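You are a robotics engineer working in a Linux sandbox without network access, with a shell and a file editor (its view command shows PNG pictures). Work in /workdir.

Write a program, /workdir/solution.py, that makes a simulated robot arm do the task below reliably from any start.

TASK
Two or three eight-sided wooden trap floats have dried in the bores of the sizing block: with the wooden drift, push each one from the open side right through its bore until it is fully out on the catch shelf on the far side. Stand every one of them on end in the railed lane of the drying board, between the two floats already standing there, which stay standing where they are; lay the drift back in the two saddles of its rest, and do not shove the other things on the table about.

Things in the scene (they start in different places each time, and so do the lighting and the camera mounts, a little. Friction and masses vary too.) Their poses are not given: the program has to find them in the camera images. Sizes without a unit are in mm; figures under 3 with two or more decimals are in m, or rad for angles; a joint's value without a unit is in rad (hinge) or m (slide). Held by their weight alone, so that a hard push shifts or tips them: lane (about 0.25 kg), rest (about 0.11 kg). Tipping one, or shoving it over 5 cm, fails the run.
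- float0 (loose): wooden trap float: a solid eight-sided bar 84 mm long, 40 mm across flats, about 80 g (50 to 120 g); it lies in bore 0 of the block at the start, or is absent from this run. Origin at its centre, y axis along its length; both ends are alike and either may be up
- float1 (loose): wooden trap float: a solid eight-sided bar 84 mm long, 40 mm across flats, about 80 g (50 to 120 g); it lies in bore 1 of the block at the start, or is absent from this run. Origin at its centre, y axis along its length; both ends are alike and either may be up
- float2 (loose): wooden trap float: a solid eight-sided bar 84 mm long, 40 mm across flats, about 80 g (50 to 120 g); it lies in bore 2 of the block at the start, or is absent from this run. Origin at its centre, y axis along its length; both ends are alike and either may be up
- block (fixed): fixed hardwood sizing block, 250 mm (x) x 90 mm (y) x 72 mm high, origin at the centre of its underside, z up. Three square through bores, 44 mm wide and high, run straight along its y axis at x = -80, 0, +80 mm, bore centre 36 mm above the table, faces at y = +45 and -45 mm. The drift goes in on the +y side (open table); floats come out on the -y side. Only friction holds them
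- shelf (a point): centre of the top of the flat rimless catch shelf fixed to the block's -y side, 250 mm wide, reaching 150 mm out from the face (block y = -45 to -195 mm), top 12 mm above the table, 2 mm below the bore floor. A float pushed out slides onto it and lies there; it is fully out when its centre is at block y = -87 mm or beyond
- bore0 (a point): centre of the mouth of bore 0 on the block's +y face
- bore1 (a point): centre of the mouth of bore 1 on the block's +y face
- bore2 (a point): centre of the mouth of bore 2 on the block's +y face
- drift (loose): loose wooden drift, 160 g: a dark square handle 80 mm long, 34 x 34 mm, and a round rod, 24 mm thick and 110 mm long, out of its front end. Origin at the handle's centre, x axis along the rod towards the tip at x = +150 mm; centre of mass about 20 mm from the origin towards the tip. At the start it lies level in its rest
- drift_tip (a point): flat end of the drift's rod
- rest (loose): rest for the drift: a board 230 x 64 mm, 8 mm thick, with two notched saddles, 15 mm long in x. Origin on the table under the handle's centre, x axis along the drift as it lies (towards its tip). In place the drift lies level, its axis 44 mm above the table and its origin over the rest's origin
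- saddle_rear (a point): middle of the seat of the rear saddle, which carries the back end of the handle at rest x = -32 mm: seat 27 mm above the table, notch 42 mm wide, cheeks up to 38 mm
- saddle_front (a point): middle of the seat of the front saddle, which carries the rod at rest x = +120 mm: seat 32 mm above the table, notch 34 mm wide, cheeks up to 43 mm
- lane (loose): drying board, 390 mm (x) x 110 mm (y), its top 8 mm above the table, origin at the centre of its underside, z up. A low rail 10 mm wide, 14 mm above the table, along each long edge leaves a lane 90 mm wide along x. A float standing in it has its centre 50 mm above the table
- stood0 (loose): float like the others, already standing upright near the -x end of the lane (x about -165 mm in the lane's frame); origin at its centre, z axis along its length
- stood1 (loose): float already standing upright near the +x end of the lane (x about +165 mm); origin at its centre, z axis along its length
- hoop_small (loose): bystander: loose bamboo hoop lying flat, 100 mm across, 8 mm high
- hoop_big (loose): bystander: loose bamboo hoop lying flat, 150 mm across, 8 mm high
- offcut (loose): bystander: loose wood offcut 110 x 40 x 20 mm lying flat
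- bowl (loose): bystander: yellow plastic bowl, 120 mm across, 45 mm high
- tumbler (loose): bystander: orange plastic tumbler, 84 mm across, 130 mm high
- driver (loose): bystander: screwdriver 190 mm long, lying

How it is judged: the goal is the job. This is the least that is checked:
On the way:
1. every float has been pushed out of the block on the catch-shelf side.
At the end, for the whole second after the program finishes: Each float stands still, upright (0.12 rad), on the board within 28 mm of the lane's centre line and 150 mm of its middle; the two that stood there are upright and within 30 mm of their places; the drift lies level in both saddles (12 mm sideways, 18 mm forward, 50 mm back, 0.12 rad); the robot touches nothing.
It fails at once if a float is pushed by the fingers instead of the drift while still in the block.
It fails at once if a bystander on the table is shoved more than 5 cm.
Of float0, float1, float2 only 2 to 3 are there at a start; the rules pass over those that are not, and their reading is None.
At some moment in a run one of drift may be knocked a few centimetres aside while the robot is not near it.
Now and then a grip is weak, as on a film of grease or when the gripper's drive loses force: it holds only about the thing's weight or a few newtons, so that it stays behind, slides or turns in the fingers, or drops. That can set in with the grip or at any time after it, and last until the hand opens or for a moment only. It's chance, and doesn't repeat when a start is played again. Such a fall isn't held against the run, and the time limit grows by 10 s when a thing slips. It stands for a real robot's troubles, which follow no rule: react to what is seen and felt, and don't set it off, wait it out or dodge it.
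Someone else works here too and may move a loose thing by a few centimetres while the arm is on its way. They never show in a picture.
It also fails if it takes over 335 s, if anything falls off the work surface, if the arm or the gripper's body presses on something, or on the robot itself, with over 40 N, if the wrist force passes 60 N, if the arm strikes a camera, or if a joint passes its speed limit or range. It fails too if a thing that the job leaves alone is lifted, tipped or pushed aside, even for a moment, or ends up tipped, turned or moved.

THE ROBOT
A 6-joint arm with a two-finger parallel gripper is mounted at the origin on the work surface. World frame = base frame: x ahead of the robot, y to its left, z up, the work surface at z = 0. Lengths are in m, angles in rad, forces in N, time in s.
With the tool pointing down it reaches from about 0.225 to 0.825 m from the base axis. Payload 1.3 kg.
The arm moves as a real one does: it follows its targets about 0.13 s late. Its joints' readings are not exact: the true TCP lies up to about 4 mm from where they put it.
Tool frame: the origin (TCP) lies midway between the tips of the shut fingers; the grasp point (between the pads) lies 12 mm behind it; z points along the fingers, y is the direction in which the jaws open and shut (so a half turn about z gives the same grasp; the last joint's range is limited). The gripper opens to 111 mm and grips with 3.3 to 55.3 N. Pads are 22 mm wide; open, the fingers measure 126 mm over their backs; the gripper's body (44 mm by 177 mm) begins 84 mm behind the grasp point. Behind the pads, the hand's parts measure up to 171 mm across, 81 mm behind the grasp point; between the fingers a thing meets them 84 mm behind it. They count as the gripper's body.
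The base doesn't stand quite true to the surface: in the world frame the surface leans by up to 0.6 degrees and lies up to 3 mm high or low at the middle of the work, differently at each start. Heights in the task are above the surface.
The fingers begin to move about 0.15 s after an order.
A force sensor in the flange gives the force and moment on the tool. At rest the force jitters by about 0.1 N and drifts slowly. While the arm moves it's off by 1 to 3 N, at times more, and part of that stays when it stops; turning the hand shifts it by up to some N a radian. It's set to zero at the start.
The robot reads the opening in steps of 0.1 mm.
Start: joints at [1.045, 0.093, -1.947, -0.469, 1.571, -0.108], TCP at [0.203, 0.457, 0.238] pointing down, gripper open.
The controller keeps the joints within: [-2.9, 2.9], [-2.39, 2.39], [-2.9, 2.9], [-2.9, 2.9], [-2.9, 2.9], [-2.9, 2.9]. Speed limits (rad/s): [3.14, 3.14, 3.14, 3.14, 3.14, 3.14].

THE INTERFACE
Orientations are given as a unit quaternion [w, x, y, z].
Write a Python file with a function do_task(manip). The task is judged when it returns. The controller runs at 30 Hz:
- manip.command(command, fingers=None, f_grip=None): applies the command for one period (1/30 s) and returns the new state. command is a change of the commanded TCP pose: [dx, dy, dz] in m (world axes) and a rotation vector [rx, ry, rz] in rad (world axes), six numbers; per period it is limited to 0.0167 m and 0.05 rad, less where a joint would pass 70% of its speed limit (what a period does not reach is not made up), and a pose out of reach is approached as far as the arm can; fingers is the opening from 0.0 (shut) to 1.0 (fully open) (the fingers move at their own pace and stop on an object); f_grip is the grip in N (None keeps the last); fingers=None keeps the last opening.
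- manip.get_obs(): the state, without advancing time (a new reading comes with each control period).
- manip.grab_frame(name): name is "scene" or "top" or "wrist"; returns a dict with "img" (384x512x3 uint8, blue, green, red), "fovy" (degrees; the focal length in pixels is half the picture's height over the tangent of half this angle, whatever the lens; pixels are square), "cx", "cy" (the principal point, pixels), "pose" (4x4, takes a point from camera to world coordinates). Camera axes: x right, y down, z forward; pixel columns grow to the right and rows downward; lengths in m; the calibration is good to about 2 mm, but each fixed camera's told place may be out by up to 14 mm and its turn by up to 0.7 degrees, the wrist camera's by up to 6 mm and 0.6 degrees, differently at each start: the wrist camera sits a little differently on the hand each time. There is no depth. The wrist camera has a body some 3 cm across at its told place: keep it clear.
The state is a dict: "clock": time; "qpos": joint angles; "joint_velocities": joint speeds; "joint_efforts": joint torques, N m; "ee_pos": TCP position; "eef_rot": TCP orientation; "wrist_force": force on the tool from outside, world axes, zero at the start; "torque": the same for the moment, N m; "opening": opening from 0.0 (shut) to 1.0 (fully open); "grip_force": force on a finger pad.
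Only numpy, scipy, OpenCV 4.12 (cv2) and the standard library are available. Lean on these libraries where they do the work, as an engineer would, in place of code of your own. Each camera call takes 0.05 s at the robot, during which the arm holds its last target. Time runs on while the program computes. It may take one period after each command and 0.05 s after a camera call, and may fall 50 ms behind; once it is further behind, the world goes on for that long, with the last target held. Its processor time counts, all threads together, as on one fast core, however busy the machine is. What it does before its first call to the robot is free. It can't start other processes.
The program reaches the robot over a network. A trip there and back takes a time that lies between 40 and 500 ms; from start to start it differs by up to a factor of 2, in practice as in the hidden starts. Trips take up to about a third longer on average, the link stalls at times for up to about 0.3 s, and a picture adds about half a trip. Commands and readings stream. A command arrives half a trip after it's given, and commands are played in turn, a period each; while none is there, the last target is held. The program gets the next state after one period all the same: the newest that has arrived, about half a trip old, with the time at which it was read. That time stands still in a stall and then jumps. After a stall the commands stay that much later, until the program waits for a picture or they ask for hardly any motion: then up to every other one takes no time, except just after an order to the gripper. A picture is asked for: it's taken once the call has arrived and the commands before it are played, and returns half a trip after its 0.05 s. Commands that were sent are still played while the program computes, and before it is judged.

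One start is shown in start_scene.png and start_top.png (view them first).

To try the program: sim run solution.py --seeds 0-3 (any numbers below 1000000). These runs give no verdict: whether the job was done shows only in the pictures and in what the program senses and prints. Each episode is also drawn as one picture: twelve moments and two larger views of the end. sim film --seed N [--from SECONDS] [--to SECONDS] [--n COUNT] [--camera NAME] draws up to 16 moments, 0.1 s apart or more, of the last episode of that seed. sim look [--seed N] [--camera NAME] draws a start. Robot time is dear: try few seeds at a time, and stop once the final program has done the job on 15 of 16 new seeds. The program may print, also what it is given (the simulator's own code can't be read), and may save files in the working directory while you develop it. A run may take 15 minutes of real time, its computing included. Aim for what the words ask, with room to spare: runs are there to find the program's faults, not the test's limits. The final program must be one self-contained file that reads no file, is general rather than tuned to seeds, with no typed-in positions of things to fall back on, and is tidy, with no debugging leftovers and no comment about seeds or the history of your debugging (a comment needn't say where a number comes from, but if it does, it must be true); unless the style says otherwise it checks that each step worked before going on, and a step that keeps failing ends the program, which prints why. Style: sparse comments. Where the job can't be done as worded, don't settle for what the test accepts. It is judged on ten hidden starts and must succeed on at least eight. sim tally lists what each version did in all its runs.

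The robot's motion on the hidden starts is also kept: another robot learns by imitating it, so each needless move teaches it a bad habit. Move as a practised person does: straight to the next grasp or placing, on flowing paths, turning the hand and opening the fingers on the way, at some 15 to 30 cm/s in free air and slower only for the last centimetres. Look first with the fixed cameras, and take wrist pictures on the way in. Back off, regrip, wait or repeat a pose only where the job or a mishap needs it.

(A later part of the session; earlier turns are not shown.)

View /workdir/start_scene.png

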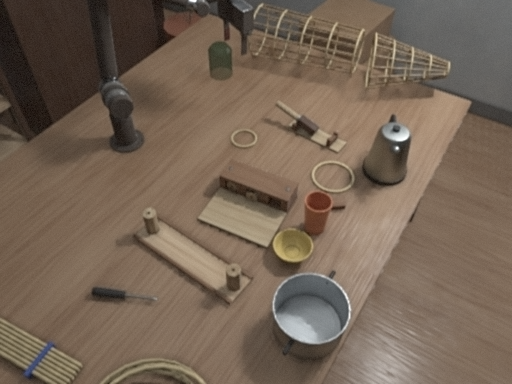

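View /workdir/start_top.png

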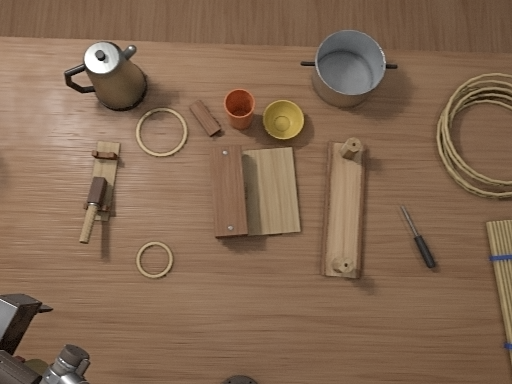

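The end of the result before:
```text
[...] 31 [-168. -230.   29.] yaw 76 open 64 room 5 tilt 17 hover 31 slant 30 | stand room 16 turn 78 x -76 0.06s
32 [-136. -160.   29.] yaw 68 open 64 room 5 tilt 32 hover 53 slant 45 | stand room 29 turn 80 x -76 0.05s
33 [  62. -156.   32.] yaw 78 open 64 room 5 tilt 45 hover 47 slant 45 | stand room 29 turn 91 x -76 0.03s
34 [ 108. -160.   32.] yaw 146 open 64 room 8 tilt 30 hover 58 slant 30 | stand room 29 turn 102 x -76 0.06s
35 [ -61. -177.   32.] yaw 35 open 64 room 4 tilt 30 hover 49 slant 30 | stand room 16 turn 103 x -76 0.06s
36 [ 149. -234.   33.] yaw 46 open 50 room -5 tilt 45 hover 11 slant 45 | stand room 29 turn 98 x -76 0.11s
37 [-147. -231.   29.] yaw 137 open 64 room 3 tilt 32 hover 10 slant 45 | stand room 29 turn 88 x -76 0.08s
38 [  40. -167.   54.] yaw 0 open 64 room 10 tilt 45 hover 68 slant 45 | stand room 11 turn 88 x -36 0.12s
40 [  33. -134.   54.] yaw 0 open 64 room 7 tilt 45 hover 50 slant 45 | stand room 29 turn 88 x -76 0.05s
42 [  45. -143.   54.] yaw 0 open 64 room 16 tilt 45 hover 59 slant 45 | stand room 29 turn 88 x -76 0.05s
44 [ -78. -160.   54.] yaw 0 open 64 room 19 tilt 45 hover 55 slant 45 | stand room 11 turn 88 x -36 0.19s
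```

```bash
cd /workdir && cat > e10.py <<'E'
from ed import sub
sub('e','''    # -------- picking up and putting down
''','''    def carry(self, name, goal, holding):
        """Take a held thing to a pose, lifting it straight up first if floats stand close by."""
        here = self.arm.goal[:2, 3]
        hemmed_in = any(abs(T[2, 0]) > .9 and np.linalg.norm(T[:2, 3] - here) < .13
                        for T in map(self.world.pose, self.other_floats(name)))
        legs = self.lift(.145 if hemmed_in else .07)
        return self.move(*legs, *self.route(goal, .145 if hemmed_in else .09, legs[-1][0]), holding=holding)

    # -------- picking up and putting down
''')
sub('e','''            above = shifted(hand, .04 * Z)
            legs = self.lift(above[2, 3] + .02)
            if self.move(*legs, *self.route(above, above[2, 3] + .02, legs[-1][0]), holding=GRIPPING):
''','''            if self.carry(name, shifted(hand, .05 * Z), GRIPPING):
''')
sub('e','''        legs = self.lift(.07)
        if abs(world.local[name][2, 0]) < .4:
            self.move(*legs, holding=holding)
''','''        if abs(world.local[name][2, 0]) < .4:
''')
sub('e','''        if not self.move(*legs, *self.route(shifted(self.standing_pose(name), .05 * Z), .1, legs[-1][0]), holding=holding):''','''        if not self.carry(name, shifted(self.standing_pose(name), .095 * Z), holding):''')
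sub('e','''        down = self.move((shifted(hand, .028 * Z), BRISK), (shifted(hand, .008 * Z), SLOW), (hand, CREEP),
                         limit=6, holding=holding)
''','''        above = max(self.arm.goal[2, 3] - hand[2, 3] - .01, .024)
        legs = [(shifted(hand, height * Z), speed) for height, speed in ((above, BRISK), (.024, .2), (.007, SLOW), (0, CREEP))]
        down = self.move(*legs, limit=6, holding=holding)
''')
E
python3 e10.py; (cat inj.py; echo "PLAN=[('push_all',108,'drop')]") > x2.py; python3 go.py 208 x2.py;  python3 go.py 209-210; awk 'length>125' solution.py
```

```text
seed 208: ran (61.75 s, 4.05 s of it while the program computed)
  peaks (forces smoothed over 0.04 s; joint_speed as a share of its limit): {'wrist_N': 12.66, 'joint_speed': 0.54}; upsets: ['drift knocked at 46.6 s']
  printed:
    KEY 35470578
    INJECT drop ['drift'] 10.5
    push the floats out: the drift slid in the fingers
    finish the job: the drift has been moved
    DONE
    end drift [-5.2  0.3 43.9] [ 1.    -0.005 -0.002] floats [[-38.0, -2.0, 51.0], [39.0, 1.0, 50.0]]
seed 208 drawn, picture: /workdir/pics/film_58_208.png
1 run

seed 209: ran (39.98 s, 2.58 s of it while the program computed)
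  peaks (forces smoothed over 0.04 s; joint_speed as a share of its limit): {'wrist_N': 4.46, 'joint_speed': 0.47}
  printed:
    KEY 32128883
    DONE
    end drift [-6.2 -0.4 44.1] [1.    0.01  0.001] floats [[-38.0, -2.0, 51.0], [39.0, -1.0, 50.0]]
seed 210: ran (43.7 s, 2.86 s of it while the program computed)
  peaks (forces smoothed over 0.04 s; joint_speed as a share of its limit): {'wrist_N': 6.33, 'joint_speed': 0.48}; upsets: ['drift knocked at 21.8 s']
  printed:
    KEY 34993679
    finish the job: the drift has been moved
    DONE
    end drift [-6.6 -4.2 43.8] [ 1.    -0.005 -0.001] floats [[-35.0, -1.0, 51.0], [39.0, -1.0, 51.0]]
seed 209 drawn, picture: /workdir/pics/film_60_209.png
seed 210 drawn, picture: /workdir/pics/film_60_210.png
2 run

            postures += [at(z=z, yaw=heading(T[:3, 0]), pitch=p * DEG) for z, p in ((.02, 0), (.034, -9), (.044, 0), (.05, 12))]
        above = at(yaw=bearing) @ at(radius, 0, .2, yaw=heading(self.arm.goal[:3, 1]) + np.pi / 2 - bearing) @ DOWN @ at(-.05)
        legs = [(shifted(hand, height * Z), speed) for height, speed in ((above, BRISK), (.024, .2), (.007, SLOW), (0, CREEP))]
                   for x, depth, yaw, opening in product(np.arange(-2, 5) * .0065, (.009, .002), (np.pi, 0), (OPENING, .048))]
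        spots = [block @ at(0, .16, HANDLE_WIDTH / 2 + MM, yaw=(angle - 90) * DEG) @ at(-.055) for angle in (0, -20, 20, -35, 35)]
        self.move((self.arm.goal @ at(z=-.012), SLOW), (self.arm.goal @ at(z=-.04), BRISK), (self.drift_view(self.arm.goal), FAST))
```

```bash
cd /workdir && export OMP_NUM_THREADS=1 OPENBLAS_NUM_THREADS=1 && python3 z3.py 208,210 99 2>/dev/null; python3 show.py 210 | grep -v drift | cut -c1-170 | tail -n +9;  python3 trace.py 208 10.3 14 4 | cut -c1-32,60-; cat > pl.py <<'E'
from show import *
import matplotlib; matplotlib.use('Agg'); import matplotlib.pyplot as P
log,fr,ev=loadrun(sys.argv[1]); t=np.array([o['clock'] for o,_,_ in log]); p=np.array([o['ee_pos'] for o,_,_ in log]); k=np.r_[True,np.diff(t)>1e-6]; t,p=t[k],p[k]
f,a=P.subplots(3,1,figsize=(18,11)); a[0].plot(t,p); a[1].plot(t[1:],np.linalg.norm(np.diff(p,axis=0),axis=1)/np.diff(t)); a[2].plot(p[:,1],p[:,2]); a[2].set_aspect('equal'); P.tight_layout(); P.savefig('p.png',dpi=90)
E
python3 pl.py 209
```

View /workdir/m.png

```text
208 4.6 [4] (  15    0   34 |y 180 p 14 r -1) 0.69/0.71 0.67/0.69 0.66/0.67 0.68/0.71 0.67/0.70
208 8.9 [5, 6] HAND (  20   -9    0)(  19   -8   -0) w33.8 0.57/0.11 0.49/0.07 0.53/0.11 0.48/0.08 0.42/0.06 0.56/0.11 0.46/0.09
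208 16.2 [8] ( -26 -125   17 |y -92 p  0 r -0) 0.63/0.83 0.67/0.83 0.55/0.82 0.59/0.82 0.67/0.83 0.67/0.83
208 19.7 [9, 10] HAND (  19   -9   -0)(  18   -9   -0) w33.8 0.55/0.04 0.52/0.05 0.48/0.05 0.48/0.07 0.52/0.05 0.54/0.04 0.55/0.08
208 21.7 [11] HAND (  18   -9   -0)(  18   -8   -0) w33.8 0.67/0.20 0.62/0.21 0.56/0.22
208 24.9 [12] HAND (  17   -8   -1)(  18   -9   -1) w33.8 0.60/0.20 0.65/0.21 0.58/0.21
208 28.0 [13, 14] HAND (  18   -9   -1)(  18   -8   -1) w33.8 0.54/0.38 0.54/0.38 0.46/0.34
208 31.3 [15, 16] (  -5    0   44 |y  -0 p -0 r  0) 0.64/0.40 0.55/0.67 0.30/0.48 0.41/0.73 0.64/0.40 0.63/0.40 0.43/0.43
208 50.3 [25, 26] ( -49    6   44 |y  -0 p  0 r  0) 0.29/0.17 0.59/0.45 0.36/0.66 0.42/0.82 0.36/0.39 0.31/0.15 0.62/0.45 0.37/0.07 0.34/0.55
208 53.8 [27, 28] ( -49    3   44 |y   1 p -0 r  0) 0.62/0.43 0.55/0.68 0.64/0.43 0.23/0.52 0.62/0.43
208 56.8 [29, 30] HAND (  19   -2    0)(  19    0   -1) w33.8 0.44/0.36 0.50/0.31 0.46/0.32
208 60.0 [31, 32] (  -5    0   44 |y  -0 p -0 r  0) 0.63/0.41 0.54/0.66 0.31/0.47 0.34/0.55 0.63/0.41 0.62/0.41
210 4.8 [4] (  11   -0   34 |y 180 p 15 r -0) 0.65/0.73 0.64/0.75 0.44/0.77 0.47/0.79 0.64/0.74
210 9.1 [5, 6] HAND (  13   -9    0)(  13   -9    0) w33.8 0.62/0.10 0.63/0.11 0.62/0.10 0.56/0.12 0.61/0.11 0.65/0.10 0.64/0.10
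210 11.2 [7] HAND (  13   -9    0)(  12   -9    0) w33.8 0.68/0.17 0.69/0.17 0.70/0.17
210 14.5 [8] HAND (  12   -9    0)(  12   -9    0) w33.8 0.71/0.18 0.71/0.18 0.68/0.18
210 17.1 [9, 10] HAND (  12   -9    0)(  13   -9   -0) w33.8 0.59/0.22 0.59/0.22 0.58/0.22
210 20.2 [11, 12] (  -5    0   44 |y  -0 p -0 r  0) 0.51/0.76 0.54/0.75 0.45/0.41 0.26/0.66 0.52/0.76 0.51/0.76
210 38.6 [21, 22] (  -8  -20   44 |y   3 p  0 r  0) 0.34/0.42 0.61/0.72 0.52/0.47 0.48/0.73 0.61/0.72 0.40/0.37 0.60/0.72 0.50/0.67 0.60/0.72
210 41.9 [23, 24] (  -7   -4   44 |y  -0 p -0 r -0) 0.59/0.79 0.59/0.79 0.39/0.55 0.57/0.79 0.58/0.79
4.7 rest [(4, 'w')] 0.75/0.08 0.19/0.06 0.39/0.03 0.27/0.11  d=[ 0.6  0.2 -0. ] r=[ 0.   0.  -0.7] hand [-0.7  0.8 -1.3] tz -2.1
11.2 block [(7, 'w')] 0.51  d=[ 0.4 -1.3 -0. ] r=[ 0.   0.  -0.1] hand [ 0.6 -0.4 -0.5] tz -1.9
14.5 block [(8, 'w')] 0.53  d=[ 0.  0. -0.] r=[ 0. -0.  0.] hand [ 0.5 -0.3 -0.1] tz -1.8
17.2 rest [(9, 's'), (10, 'w')] 0.57/0.23 0.57/0.22 0.25/0.16 0.35/-0.02  d=[-1.4  0.7 -0. ] r=[ 0.  -0.   0.4] hand [-0.1  0.6 -0.9] tz -2.0
20.1 rest [(11, 's'), (12, 'w')] 0.54/0.07 0.54/0.07 0.18/-0.04 0.22/0.09  d=[0.1 0.2 0. ] r=[-0.  0.  0.] hand [ 0.1  0.5 -1.4] tz -2.1
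22.4 block [(13, 'w')] 0.65  d=[0.2 0.3 0. ] r=[-0.  0. -0.] hand [-0.5 -0.4 -0.2] tz -1.6
22.6 float2 [(13, 'w')] 0.52/0.44 0.52/0.44 0.50/0.43 0.41/0.05 0.49/0.44  d=[-8.8 -0.6  0.2] r=[ 1.4 -0.   0.1] hand [-0.5 -0.4 -0.2] tz -1.6
22.6 float1 [(13, 'w')] 0.65/0.36 0.64/0.36 0.55/0.35 0.54/0.33 0.64/0.36  d=[-3.2 -0.9  0. ] r=[-0.7  0.   0. ] hand [-0.5 -0.4 -0.2] tz -1.6
26.5 float1 [(14, 's'), (15, 'w')] 0.52/0.12 0.52/0.13 0.52/0.08 0.52/0.13 0.40/0.20 0.48/0.04 0.48/0.04  d=[-4.8 -0.1 -0.4] r=[0.  1.7 0.1] hand [ 0.9  1.2 -0.1] tz -1.6
26.6 lane [(14, 's'), (15, 'w')] 0.51/0.17 0.51/0.14 0.42/0.15 0.41/0.15  d=[-0.6  0.5 -0. ] r=[-0.   0.   0.1] hand [-0.8  1.5 -0.4] tz -2.1
29.4 float1 [(16, 'w')] 0.52/0.33 0.51/0.33 0.15/0.22 0.17/0.19  d=[-0.4 -2.6 -2.1] r=[-0.3 -0.1 -0.1] hand [-0.2  1.1  0.8] tz -1.7
31.1 block [(17, 'w')] 0.62  d=[ 0.6 -0.   0. ] r=[-0.  0.  0.] hand [-0.9 -0.6  0.3] tz -1.6
31.2 float2 [(17, 'w')] 0.53/0.37 0.53/0.38 0.41/0.17 0.52/0.38 0.51/0.37  d=[ 0.4  0.5 -0.2] r=[-1.1 -0.1 -0.7] hand [-0.9 -0.6  0.3] tz -1.6
35.0 float2 [(18, 's'), (19, 'w')] 0.47/0.10 0.48/0.11 0.36/0.15 0.33/0.08 0.32/0.11 0.49/0.11 0.26/0.05  d=[-3.9 -0.1  0.3] r=[-0.1  0.2 -0. ] hand [ 1.2  0.9 -0.3] tz -
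35.1 lane [(18, 's'), (19, 'w')] 0.48/0.16 0.48/0.16 0.31/0.13 0.11/-0.03  d=[0.8 0.8 0. ] r=[ 0.  -0.   0.1] hand [-0.9  0.8 -0.4] tz -2.0
35.2 float1 [(18, 's'), (19, 'w')] 0.43/0.20 0.44/0.20 0.17/0.27 0.12/-0.03  d=[-0.6 -0.  -0. ] r=[-3.1  0.   0.2] hand [-0.5  0.9  0.4] tz -1.9
38.0 float2 [(20, 'w')] 0.52/0.36 0.51/0.36 0.12/0.15 0.19/0.33  d=[-0.3 -1.5 -2.4] r=[-0.7  0.1 -0. ] hand [-0.1  0.7  0.9] tz -1.7
38.4 float1 [(21, 't'), (22, 's')] 0.55/0.23 0.57/0.23 0.23/0.15 0.15/0.21  d=[-0.2 -0.3  0.9] r=[-1. -0. -0.] hand [-0.   0.8  0.9] tz -1.7
41.8 rest [(23, 's'), (24, 'w')] 0.31/-0.06 0.27/0.02 0.63/0.12 0.24/0.08  d=[ -3.3 -14.6   0. ] r=[0.  0.  3.3] hand [-0.1  0.6 -0.9] tz -1.9
42.3 float1 [(25, 't'), (26, 's')] 0.50/0.35 0.50/0.34 0.21/-0.11 0.23/-0.11  d=[-0.1 -0.2  0.9] r=[ 1.1 -0.   0. ] hand [-0.2  0.4 -1. ] tz -2.0
42.4 float2 [(25, 't'), (26, 's')] 0.45/0.34 0.44/0.34 0.25/0.25 0.21/-0.07  d=[-0.2 -0.1  1.5] r=[0.2 0.  0. ] hand [-0.2  0.5 -1. ] tz -2.0
10.34 p [558.8 181.9  31.5] e [- -0. ] F [ 1.6  0.7 -0.9] M [-0.    0.02  0.02] tau [-1.8 -3.4 -0.2] w 33.8 g 45
10.47 p [558.9 166.7  31.3] e [- -0. ] F [ 1.5  0.3 -1.5] M [0.01 0.01 0.02] tau [-1.9 -3.4 -0.1] w 33.8 g 45
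10.53 p [559.  160.1  31.3] e [- -0. ] F [ 1.   0.5 -1.7] M [0.01 0.   0.01] tau [-1.9 -3.5 -0.2] w 33.8 g 45
10.74 p [559.9 138.6  31.2] e [0.4] F [ 1.2  1.  -0.6] M [-0.02  0.01  0.01] tau [-1.5 -3.5 -0.1] w 33.8 g 45
11.42 p [559.7 130.7  31.8] e [  -0.1] F [1.6 0.2 0.5] M [-0.02  0.02  0.02] tau [ 0.4 -2.8  0.2] w 41.7 g 0
11.56 p [559.  133.5  31.8] e [-  0.2] F [1.1 0.6 0.1] M [-0.02  0.01  0.02] tau [ 1.7 -2.4  0.2] w 41.6 g 0
11.69 p [558.5 135.5  31.7] e [ 0.1 -0.2] F [1.2 0.2 0.7] M [-0.02 -0.01  0.02] tau [ 1.8 -1.1  0.1] w 33.5 g 45
11.82 p [558.4 150.4  32.8] e [ 0.1 -0.5] F [ 1.2 -1.1 -1.6] M [-0.05  0.01  0.01] tau [ 2.1 -1.4  0.1] w 33.5 g 45
11.95 p [557.2 181.6  33.2] e [ 0.1  0.1] F [ 2.3 -0.1 -1.5] M [-0.03  0.01  0.02] tau [ 1.7 -1.4  0.1] w 33.5 g 45
12.08 p [555.3 211.9  33.3] e [ 1 0.4] F [ 0.9  0.2 -2.4] M [-0.02  0.01  0.02] tau [ 1.2 -1.4  0.1] w 33.5 g 45
12.22 p [556.2 234.7  32.9] e [   0.3] F [ 1.5 -1.  -1.2] M [-0.02  0.01  0.  ] tau [ 1.7 -1.4 -0.1] w 33.5 g 45
12.36 p [557.  253.7  32.4] e [   0.2] F [ 1.   0.2 -1.7] M [-0.   -0.    0.01] tau [ 1.3 -1.3 -0.2] w 33.5 g 45
12.49 p [557.  266.4  32. ] e [-.2] F [ 2.1  0.7 -0.9] M [0.06 0.04 0.01] tau [ 0.8 -1.3 -0.2] w 33.5 g 45
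12.62 p [558.1 268.   32. ] e [-. ] F [ 1.9  0.7 -0.6] M [0.   0.03 0.03] tau [ 1.4 -1.2 -0.2] w 33.5 g 45
12.76 p [558.2 267.8  32. ] e [- -0. ] F [ 2.4  0.6 -0.5] M [ 0.04 -0.02  0.01] tau [ 1.2 -1.1 -0.1] w 33.5 g 45
12.89 p [556.6 266.9  32.6] e [ 0.6 -0.7] F [ 1.5  0.5 -1.6] M [-0.01  0.01  0.02] tau [ 1.5 -1.5 -0.1] w 33.5 g 45
13.02 p [556.4 265.   44.6] e [ 0.5 -0.5] F [ 1.3  0.6 -3.1] M [-0.02  0.    0.01] tau [ 0.9 -1.6  0.1] w 33.5 g 45
13.16 p [558.2 265.3  67.7] e [- -0.2] F [0.5 0.8 0.4] M [-0.02 -0.    0.  ] tau [-2.6 -1.1  0.1] w 33.5 g 45
13.28 p [559.7 262.7  74.4] e [   0. ] F [ 1.2  0.7 -0.5] M [-0.03  0.    0.02] tau [-2.2 -3.1 -0.1] w 33.5 g 45
13.42 p [562.3 254.9  70.8] e [  -0.2] F [1.5 1.3 0.3] M [-0.02 -0.05  0.03] tau [-1.6 -3.2  0. ] w 33.5 g 45
13.56 p [561.5 250.9  64.6] e [ .5] F [ 1.3  0.  -1.1] M [-0.04  0.03  0.02] tau [-1.1 -3.6  0.2] w 33.5 g 45
13.69 p [561.1 253.2  60.4] e [  -0.4] F [ 1.3 -0.2 -0. ] M [-0.02  0.01  0.  ] tau [ 1.  -3.3  0.1] w 33.5 g 45
13.82 p [559.1 255.3  46.1] e [  -0.1] F [ 0.5  1.5 -1.2] M [-0.03 -0.    0.02] tau [ 1.6 -3.4 -0.1] w 33.5 g 45
13.96 p [558.1 256.4  30.5] e [-  0.3] F [ 0.  -3.3  4.6] M [-0.02  0.19  0.01] tau [ 1.7 -2.9 -0. ] w 33.5 g 45
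Traceback (most recent call last):
  File "/workdir/pl.py", line 2, in <module>
    import matplotlib; matplotlib.use('Agg'); import matplotlib.pyplot as P
    ^^^^^^^^^^^^^^^^^
ModuleNotFoundError: No module named 'matplotlib'
```

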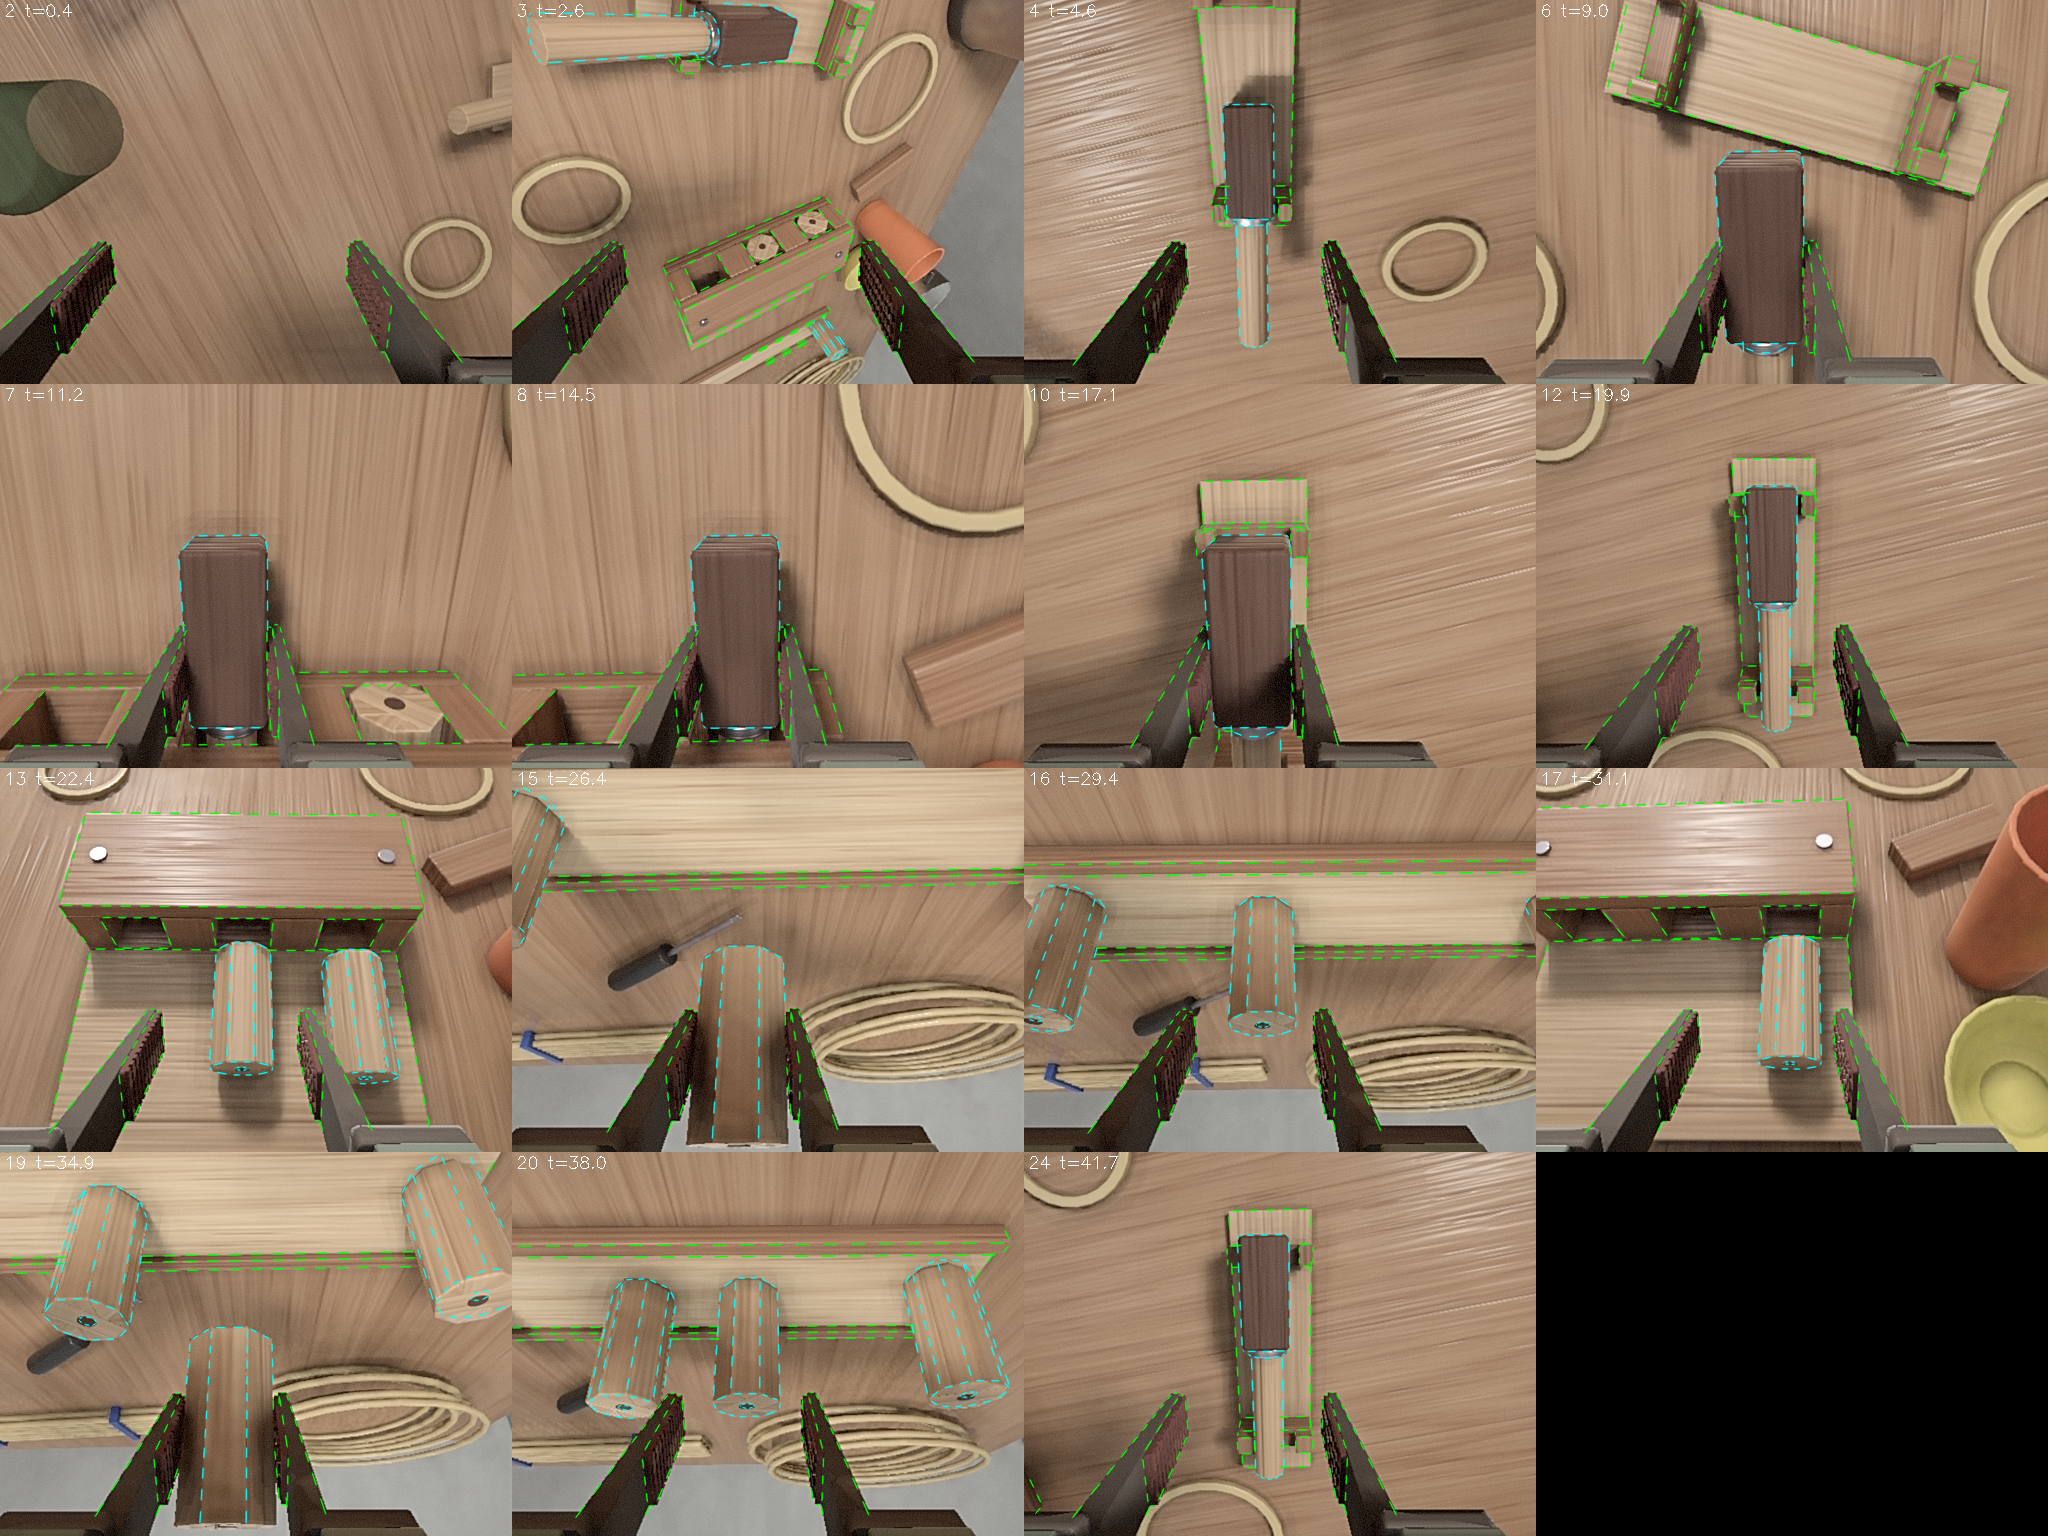

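```bash
cd /workdir && export OMP_NUM_THREADS=1 OPENBLAS_NUM_THREADS=1 && cat > pl.py <<'E'
from show import *
log,fr,ev=loadrun(sys.argv[1]); t=np.array([o['clock'] for o,_,_ in log]); p=np.array([o['ee_pos'] for o,_,_ in log]); k=np.r_[True,np.diff(t)>1e-6]; t,p=t[k],p[k]
v=np.linalg.norm(np.diff(p,axis=0),axis=1)/np.diff(t); im=np.full((900,1800,3),255,np.uint8)
for y in (0,.1,.2,.3): cv2.line(im,(0,int(400-y*1000)),(1800,int(400-y*1000)),(200,200,200))
cv2.polylines(im,[np.c_[t[1:]*1780/t[-1],400-v*1000].astype(np.int32)],False,(200,0,0),1,cv2.LINE_AA)
cv2.polylines(im,[np.c_[900-p[:,1]*1800,880-p[:,2]*1800].astype(np.int32)],False,(0,0,200),1,cv2.LINE_AA)
cv2.imwrite('p.png',im); print('still',np.diff(t)[v<.015].sum(),'of',t[-1])
E
python3 pl.py 209; cat src/e_task.py | head -c 16000
```

View /workdir/p.png

```text
still 5.717099999999999 of 38.0333


# ---------------------------------------------------------------- the job

ATTEMPTS = 6
FIXED = ("top", "scene")
DRIFT_GRIP, FLOAT_GRIP = 45., 30.
OPENING, NARROW, GRIPPING = .064, .056, .015
STANDOFF, PUSHED = .078, -.058      # block y of the drift's tip before and after a push
UPRIGHT = at(pitch=-np.pi / 2)
DOWN = at(roll=np.pi)


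def in_fingers(slide, pivot):
    """A gripped thing can only slide along the pads and pivot about the jaws' axis."""
    return spread((slide, .3, slide), (.3, pivot, .3))


class Job:
    def __init__(self, manip):
        self.arm = Arm(manip)
        self.first = {camera: self.arm.picture(camera) for camera in FIXED}
        self.world = World(list(self.first.values()))
        self.floats, self.bores = [], {}
        self.picked_at = None
        self.searched = []    # places the fixed cameras have already suggested for a lost thing

    def run(self):
        self.survey()
        self.inspect_bores()
        self.repeat("finish the job", self.work)

    def work(self):
        last = None
        if self.bores:
            self.repeat("push the floats out", self.push_all)
        if not self.drift_in_place():
            self.repeat("lay the drift in its rest", self.lay_drift)
            last = "drift"
        for name in self.floats:
            if not self.stands_in_lane(name):
                self.repeat(f"stand {name} in the lane", self.stand, name)
                last = name
        return self.review([name for name in self.floats + ["drift"] if name != last])

    def review(self, names):
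        """Check with the fixed cameras that nothing has been upset since it was put in place."""
        if self.bores:
            return "a float is not fully out of the block"
        pictures = self.look(*FIXED)
        for name in names:
            if not self.track(name, pictures, .4):
                self.find(name)
        if not all(map(self.stands_in_lane, self.floats)):
            return "a float is no longer standing in the lane"
        return None if self.drift_in_place() else "the drift has been moved"

    @staticmethod
    def repeat(what, step, *args):
        for _ in range(ATTEMPTS):
            trouble = step(*args)
            if not trouble:
                return
            print(f"{what}: {trouble}")
        raise Failure(f"could not {what}: {trouble}")

    def move(self, *legs, **options):
        hand, tcp = self.world.pose("hand"), self.world.tcp
        self.arm.error = pose(hand[:3, 3] - tcp[:3, 3], hand[:3, :3] @ tcp[:3, :3].T)
        return self.arm.move(*legs, **options)

    # -------- seeing

    def look(self, *cameras):
        pictures = [self.arm.picture(camera) for camera in cameras]
        self.world.hand_moved(pictures[-1].tcp)
        return pictures

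    def survey(self):
        world, pictures = self.world, list(self.first.values())

        def need(name, shape, guesses, sigma):
            if not world.choose(name, shape, guesses, sigma, pictures, .35):
                raise Failure(f"cannot find the {name}")

        if world.fit("hand", self.look("wrist"), least=.35) < .35:
            print("the fingers are not clear in the wrist picture: using the told camera mount")
        workspace = (.52, 0), (.42, .70), .005
        overhead = Overhead(world, pictures[:1], *workspace)
        lanes = overhead.search(LANE, [at()], np.arange(0, 180, 3) * DEG, 3, .05)
        world.put("lane", "table", lanes[0], ON_TABLE, LANE)
        overhead.exclude(world.footprint("lane"))
        guesses = overhead.search(BLOCK, [at()], np.arange(0, 360, 4) * DEG, 4, .045)
        need("block", BLOCK, guesses + [guesses[0] @ at(y=-.24, yaw=np.pi)], ON_TABLE)
        need("lane", LANE, lanes, spread((18, 10, 0), (0, 0, 3)))
        for name, x in (("stood0", -.165), ("stood1", .165)):
            world.put(name, "lane", at(x, 0, BOARD_TOP + FLOAT_HALF) @ UPRIGHT, 2 * STANDING, FLOAT)
            guesses = [shifted(world.local[name], y * Y) for y in (-.014, 0, .014)]
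            world.choose(name, FLOAT, guesses, STANDING, pictures, .3, "lane")
        overhead = Overhead(world, pictures, *workspace, taken=("lane", "block"))
        guesses = overhead.search(DRIFT, [at(z=.04, pitch=-9 * DEG)], np.arange(0, 360, 6) * DEG, 3, .025)
        need("drift", DRIFT, guesses, spread((8, 8, 5), (1, 7, 4)))
        drift = world.local["drift"]
        world.put("drift", "table", drift, TUMBLED)
        overhead = Overhead(world, pictures, drift[:2, 3], (.28, .28), .004)
        guesses = overhead.search(REST, [at()], np.arange(0, 360, 4) * DEG, 3, .035)
        under = at(*drift[:2, 3], yaw=heading(drift[:3, 0]))
        need("rest", REST, guesses + [under, under @ at(yaw=np.pi)], spread((8, 6, 0), (0, 0, 3)))
        need("drift", DRIFT, [drift], TUMBLED)

    def other_floats(self, name):
        return [n for n, shape in self.world.shape.items() if shape is FLOAT and n != name]

    def track(self, name, pictures, least=.35):
        """Measure a thing that lies where it was last seen, or a few centimetres from there."""
        world = self.world
        T, shape, parent = world.relative(name, "table"), world.shape[name], world.parent[name]
        size = np.linalg.norm(shape.edges[:, 0], axis=1).max()
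        cell = .0025 if shape is FLOAT else .004
        overhead = Overhead(world, pictures, T[:2, 3], (size + .07,) * 2, cell, taken=self.other_floats(name))
        postures = [shifted(T, -T[:3, 3] * [1, 1, 0])]
        if shape is DRIFT:
            postures += [at(z=z, yaw=heading(T[:3, 0]), pitch=p * DEG) for z, p in ((.02, 0), (.034, -9), (.044, 0), (.05, 12))]
        guesses = overhead.search(shape, postures, np.arange(-9, 10) * min(2 * cell / size, 6 * DEG), 3, size / 4)
        if shape is DRIFT and close(world.pose(name), self.seat(), .04, 25):
            guesses.append(inv(world.pose("table")) @ self.seat())
        guesses = [inv(world.relative(parent, "table")) @ guess for guess in guesses]
        sigma = ON_TABLE if shape.keel is None else STANDING if abs(T[2, 0]) > .9 else TUMBLED
        if shape is not BLOCK:
            world.loosen(name, sigma * .3)
        return world.choose(name, shape, guesses, sigma, pictures, least, parent, keep=.04)

    def find(self, name):
        """Search for a thing that has been dropped or knocked away: from above, then with the arm out of the way."""
        world = self.world
        near, shape = world.relative(name, "table")[:3, 3], world.shape[name]
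        world.forget(name)
        bearing, radius = heading(near), np.clip(np.linalg.norm(near[:2]), .33, .62)
        above = at(yaw=bearing) @ at(radius, 0, .2, yaw=heading(self.arm.goal[:3, 1]) + np.pi / 2 - bearing) @ DOWN @ at(-.05)
        left, right = (at(yaw=bearing + aside) @ at(.36, 0, .22, yaw=50 * DEG) @ DOWN for aside in (.5, -.7))
        for view, cameras, least in ((above, ["wrist"], .56), (left, FIXED, .42), (right, FIXED, .35)):
            if self.joints(view) is None:
                continue
            legs = self.lift(.12)
            self.move(*legs, *self.route(view, .15, legs[-1][0]))
            pictures = self.look(*cameras)
            if shape is FLOAT:
                overhead = Overhead(world, pictures, near[:2], (.33, .33), .003, self.first, self.other_floats(name))
                postures = [at(z=FLOAT_RADIUS), at(z=FLOAT_RADIUS + SHELF_TOP), at(z=FLOAT_HALF + BOARD_TOP) @ UPRIGHT]
                yaws = np.arange(0, 180, 7.5)
            else:
                overhead = Overhead(world, pictures, near[:2], (.42, .42), .004, taken=["lane"])
                postures = [at(z=.02), at(z=.04), at(z=.036, pitch=-15 * DEG)] if shape is DRIFT else [at()]
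                yaws = np.arange(0, 360, 6)
            if view is not above:
                for spot in self.searched:
                    overhead.exclude(spot[None])
            guesses = overhead.search(shape, postures, yaws * DEG, 10, .02)
            if world.choose(name, shape, guesses, ON_TABLE if shape is REST else TUMBLED, pictures, least):
                if view is not above:
                    self.searched.append(world.local[name][:3, 3])
                return
        raise Failure(f"cannot find {name} after it was lost")

    def inspect_bores(self):
        """Glance at the open face on the way to the drift, to see which bores hold a float."""
        world = self.world
        block = world.pose("block")
        mouth = apply(block, (0, BLOCK_FACE, BORE_HEIGHT))
        T = pose(apply(block, (-.09, .31, .20)), self.arm.goal[:3, :3])
        for _ in range(8):
            camera = T @ CAMERA_MOUNT
            sight = camera[:3, :3] @ unit(np.array([-.06, .16, 1]))
            T[:3, :3] = turn(.6 * np.cross(sight, unit(mouth - camera[:3, 3]))) @ T[:3, :3]
        self.move((T, FAST))
        pictures = self.look("wrist")
        if not self.track("block", pictures):
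            raise Failure("the block is not where the fixed cameras showed it")
        self.track("rest", pictures, .5)
        dots = [self.dot_contrast(x, pictures[0]) for x in BORES]
        self.bores = {f"float{i}": x for i, x in enumerate(BORES) if dots[i] > .22 or dots[i] > min(dots)}
        self.floats = list(self.bores)

    def dot_contrast(self, x, picture):
        """How clearly the dark dot on a float's end shows in a bore, at the depth where it shows best."""
        centres = box(x + np.arange(-4, 5) * MM, BLOCK_FACE + np.arange(-20, 24) * MM, [BORE_HEIGHT - .002])
        pattern = np.r_[ring(1.5 * MM, 4, 1, 0), ring(8.5 * MM, 12, 1, 0)]
        light = self.world.read(apply(self.world.pose("block"), centres[:, None] + pattern), picture, picture.colour)[..., 0]
        return (np.sort(light[:, 4:], axis=1)[:, 1] - light[:, :4].mean(1)).max()

    def held(self, name, pictures, small_pivots=True):
        """Measure how a thing sits in the fingers, trusting its last pose unless the grip was felt to weaken."""
        world = self.world
        T, shape, pads = world.local[name], world.shape[name], at(z=-.012)

        def guesses(angles):
            return [pads @ at(pitch=angle * DEG) @ inv(pads) @ T @ at(x) for angle in angles for x in (-.01, .01)]

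        world.loosen(name, in_fingers(1, .4))
        near, doubt = (guesses((0, -12, 12)), in_fingers(6, 4)) if small_pivots else (guesses([0]), in_fingers(6, .3))
        keep, self.arm.grip_failed = .001 if self.arm.grip_failed else .07, False
        return (world.choose(name, shape, near, doubt, pictures, .4, "hand", keep)
                or world.choose(name, shape, guesses(range(-75, 76, 15)), in_fingers(8, 7), pictures, .45, "hand"))

    # -------- planning

    def clearance(self, T, opening, ignore, give=0.):
        """Least distance from the open hand and the wrist to the table and the things on it; floats may `give` a little."""
        world = self.world
        finger = box((-.011, 0, .011), np.linspace(HANDLE_WIDTH / 2, opening / 2 + .007, 4), np.linspace(-.09, 0, 8))
        palm = box((-.022, .022), np.linspace(-.088, .088, 8), (-.094, -.13, -.17))
        camera = CAMERA_MOUNT[:3, 3] + box(*[(-.018, .018)] * 3)
        points = apply(T, np.r_[finger, finger * [1, -1, 1], palm, camera])
        q = self.joints(T)
        if q is None:
            return -1.
        wrist = apply(link_frames(q)[3], box([0], (-.06, 0, .03), np.linspace(0, .16, 5)))
        points = np.r_[points, wrist - .06 * Z]
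        least = apply(inv(world.pose("table")), points)[:, 2].min()
        for name, shape in world.shape.items():
            if name != ignore:
                least = min(least, shape.distance(apply(inv(world.pose(name)), points)) + give * (name in self.floats))
        return least

    @staticmethod
    def joints(T):
        bearing = heading(T[:3, 3])
        return solve_joints(T, [bearing, .4, -1.8, -.6, np.pi / 2, wrap(bearing - heading(T[:3, 0]))])

    def cheapest(self, options, ignore, give=0., usable=lambda T: True):
        """Of (hand pose, opening, penalty) options, the reachable one that best combines a short way with room to spare."""
        here, best, lowest = self.arm.goal, None, 5.
        for cost, T, opening in sorted(((c + .3 * gap(here, T)[1], T, o) for T, o, c in options), key=lambda o: o[0]):
            if cost < lowest:
                room = min(self.clearance(T @ at(z=-back), opening, ignore, give) for back in (0, .03))
                cost += 300 * max(.004 - room, 0) + 30 * max(.012 - room, 0)
            if cost < lowest and self.joints(T @ at(z=-.12)) is not None and usable(T):
                best, lowest = (T, opening), cost
        if best is None:
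            raise Failure(f"no room or reach for the hand at {ignore}")
        return best

    def route(self, goal, height, start=None):
        """Legs to a pose, over `height` on the way, turning the way round that the last joint allows."""
        start = self.arm.goal if start is None else start
        a, b = self.joints(start), self.joints(goal)
        if b is None:
            raise Failure("a pose on the way is out of reach")
        turned = rotvec(goal[:3, :3] @ start[:3, :3].T)
        legs = []
        for share in (.2, .4, .6, .8):
            p = start[:3, 3] + share * (goal[:3, 3] - start[:3, 3])
            p[2] = max(p[2], height)
            if a is not None and abs(a[5] - b[5]) > 2.3:
                R = link_frames(a + share * (b - a))[-1][:3, :3]
            else:
                R = turn(share * turned) @ start[:3, :3]
            legs.append((pose(p, R), FAST))
        return legs + [(goal, FAST)]

    def lift(self, height, start=None):
        start = self.arm.goal if start is None else start
        rise = max(height - start[2, 3], 0)
        return [(shifted(start, Z * min(rise, .012)), SLOW), (shifted(start, Z * rise), BRISK)]

    def carry(self, name, goal, holding):
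        """Take a held thing to a pose, lifting it straight up first if floats stand close by."""
        here = self.arm.goal[:2, 3]
        hemmed_in = any(abs(T[2, 0]) > .9 and np.linalg.norm(T[:2, 3] - here) < .13
                        for T in map(self.world.pose, self.other_floats(name)))
        legs = self.lift(.145 if hemmed_in else .07)
        return self.move(*legs, *self.route(goal, .145 if hemmed_in else .09, legs[-1][0]), holding=holding)

    # -------- picking up and putting down

    def pick(self, name, plan, view, cameras, force, thickness, needless):
        """Fetch a thing, measuring it once more from `view` above the grasp. Returns what went wrong, if anything."""
        world = self.world
        for _ in range(4):
            planned, opening = plan()
            hover = view(planned)
            if not self.move(*self.route(hover, .115), width=opening):
                self.move(*self.lift(.16))
                return "the hand met something on the way"
            pictures = self.look(*cameras)
            self.track_around(name, pictures)
            if not self.track(name, pictures, .45):
                self.find(name)
                continue
            if needless():
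                return None
            grasp, opening = plan()
            distance, angle = gap(planned, grasp)
            if distance < .05 and angle < .6:
                break
        else:
            return "it is never where it was last seen"
        if not self.move((grasp @ at(z=-.045), BRISK), (grasp @ at(z=-.02), BRISK), (grasp, SLOW), width=opening, limit=8):
            self.move((grasp @ at(z=-.045), BRISK), (hover, BRISK))
            return "the fingers met something"
        if abs(self.arm.fingers(0, force) - thickness) > .005:
            self.arm.fingers(opening)
            self.move((grasp @ at(z=-.045), BRISK), (hover, BRISK))
            return "the fingers did not close on it"
        self.picked_at, self.searched = world.relative(name, "table"), []
        T = inv(grasp) @ world.pose(name)
        x = unit(T[:3, 0] * [1, 0, 1])
        up = np.cross(x, Y) * -np.sign(np.cross(x, Y)[2])
        wo
```

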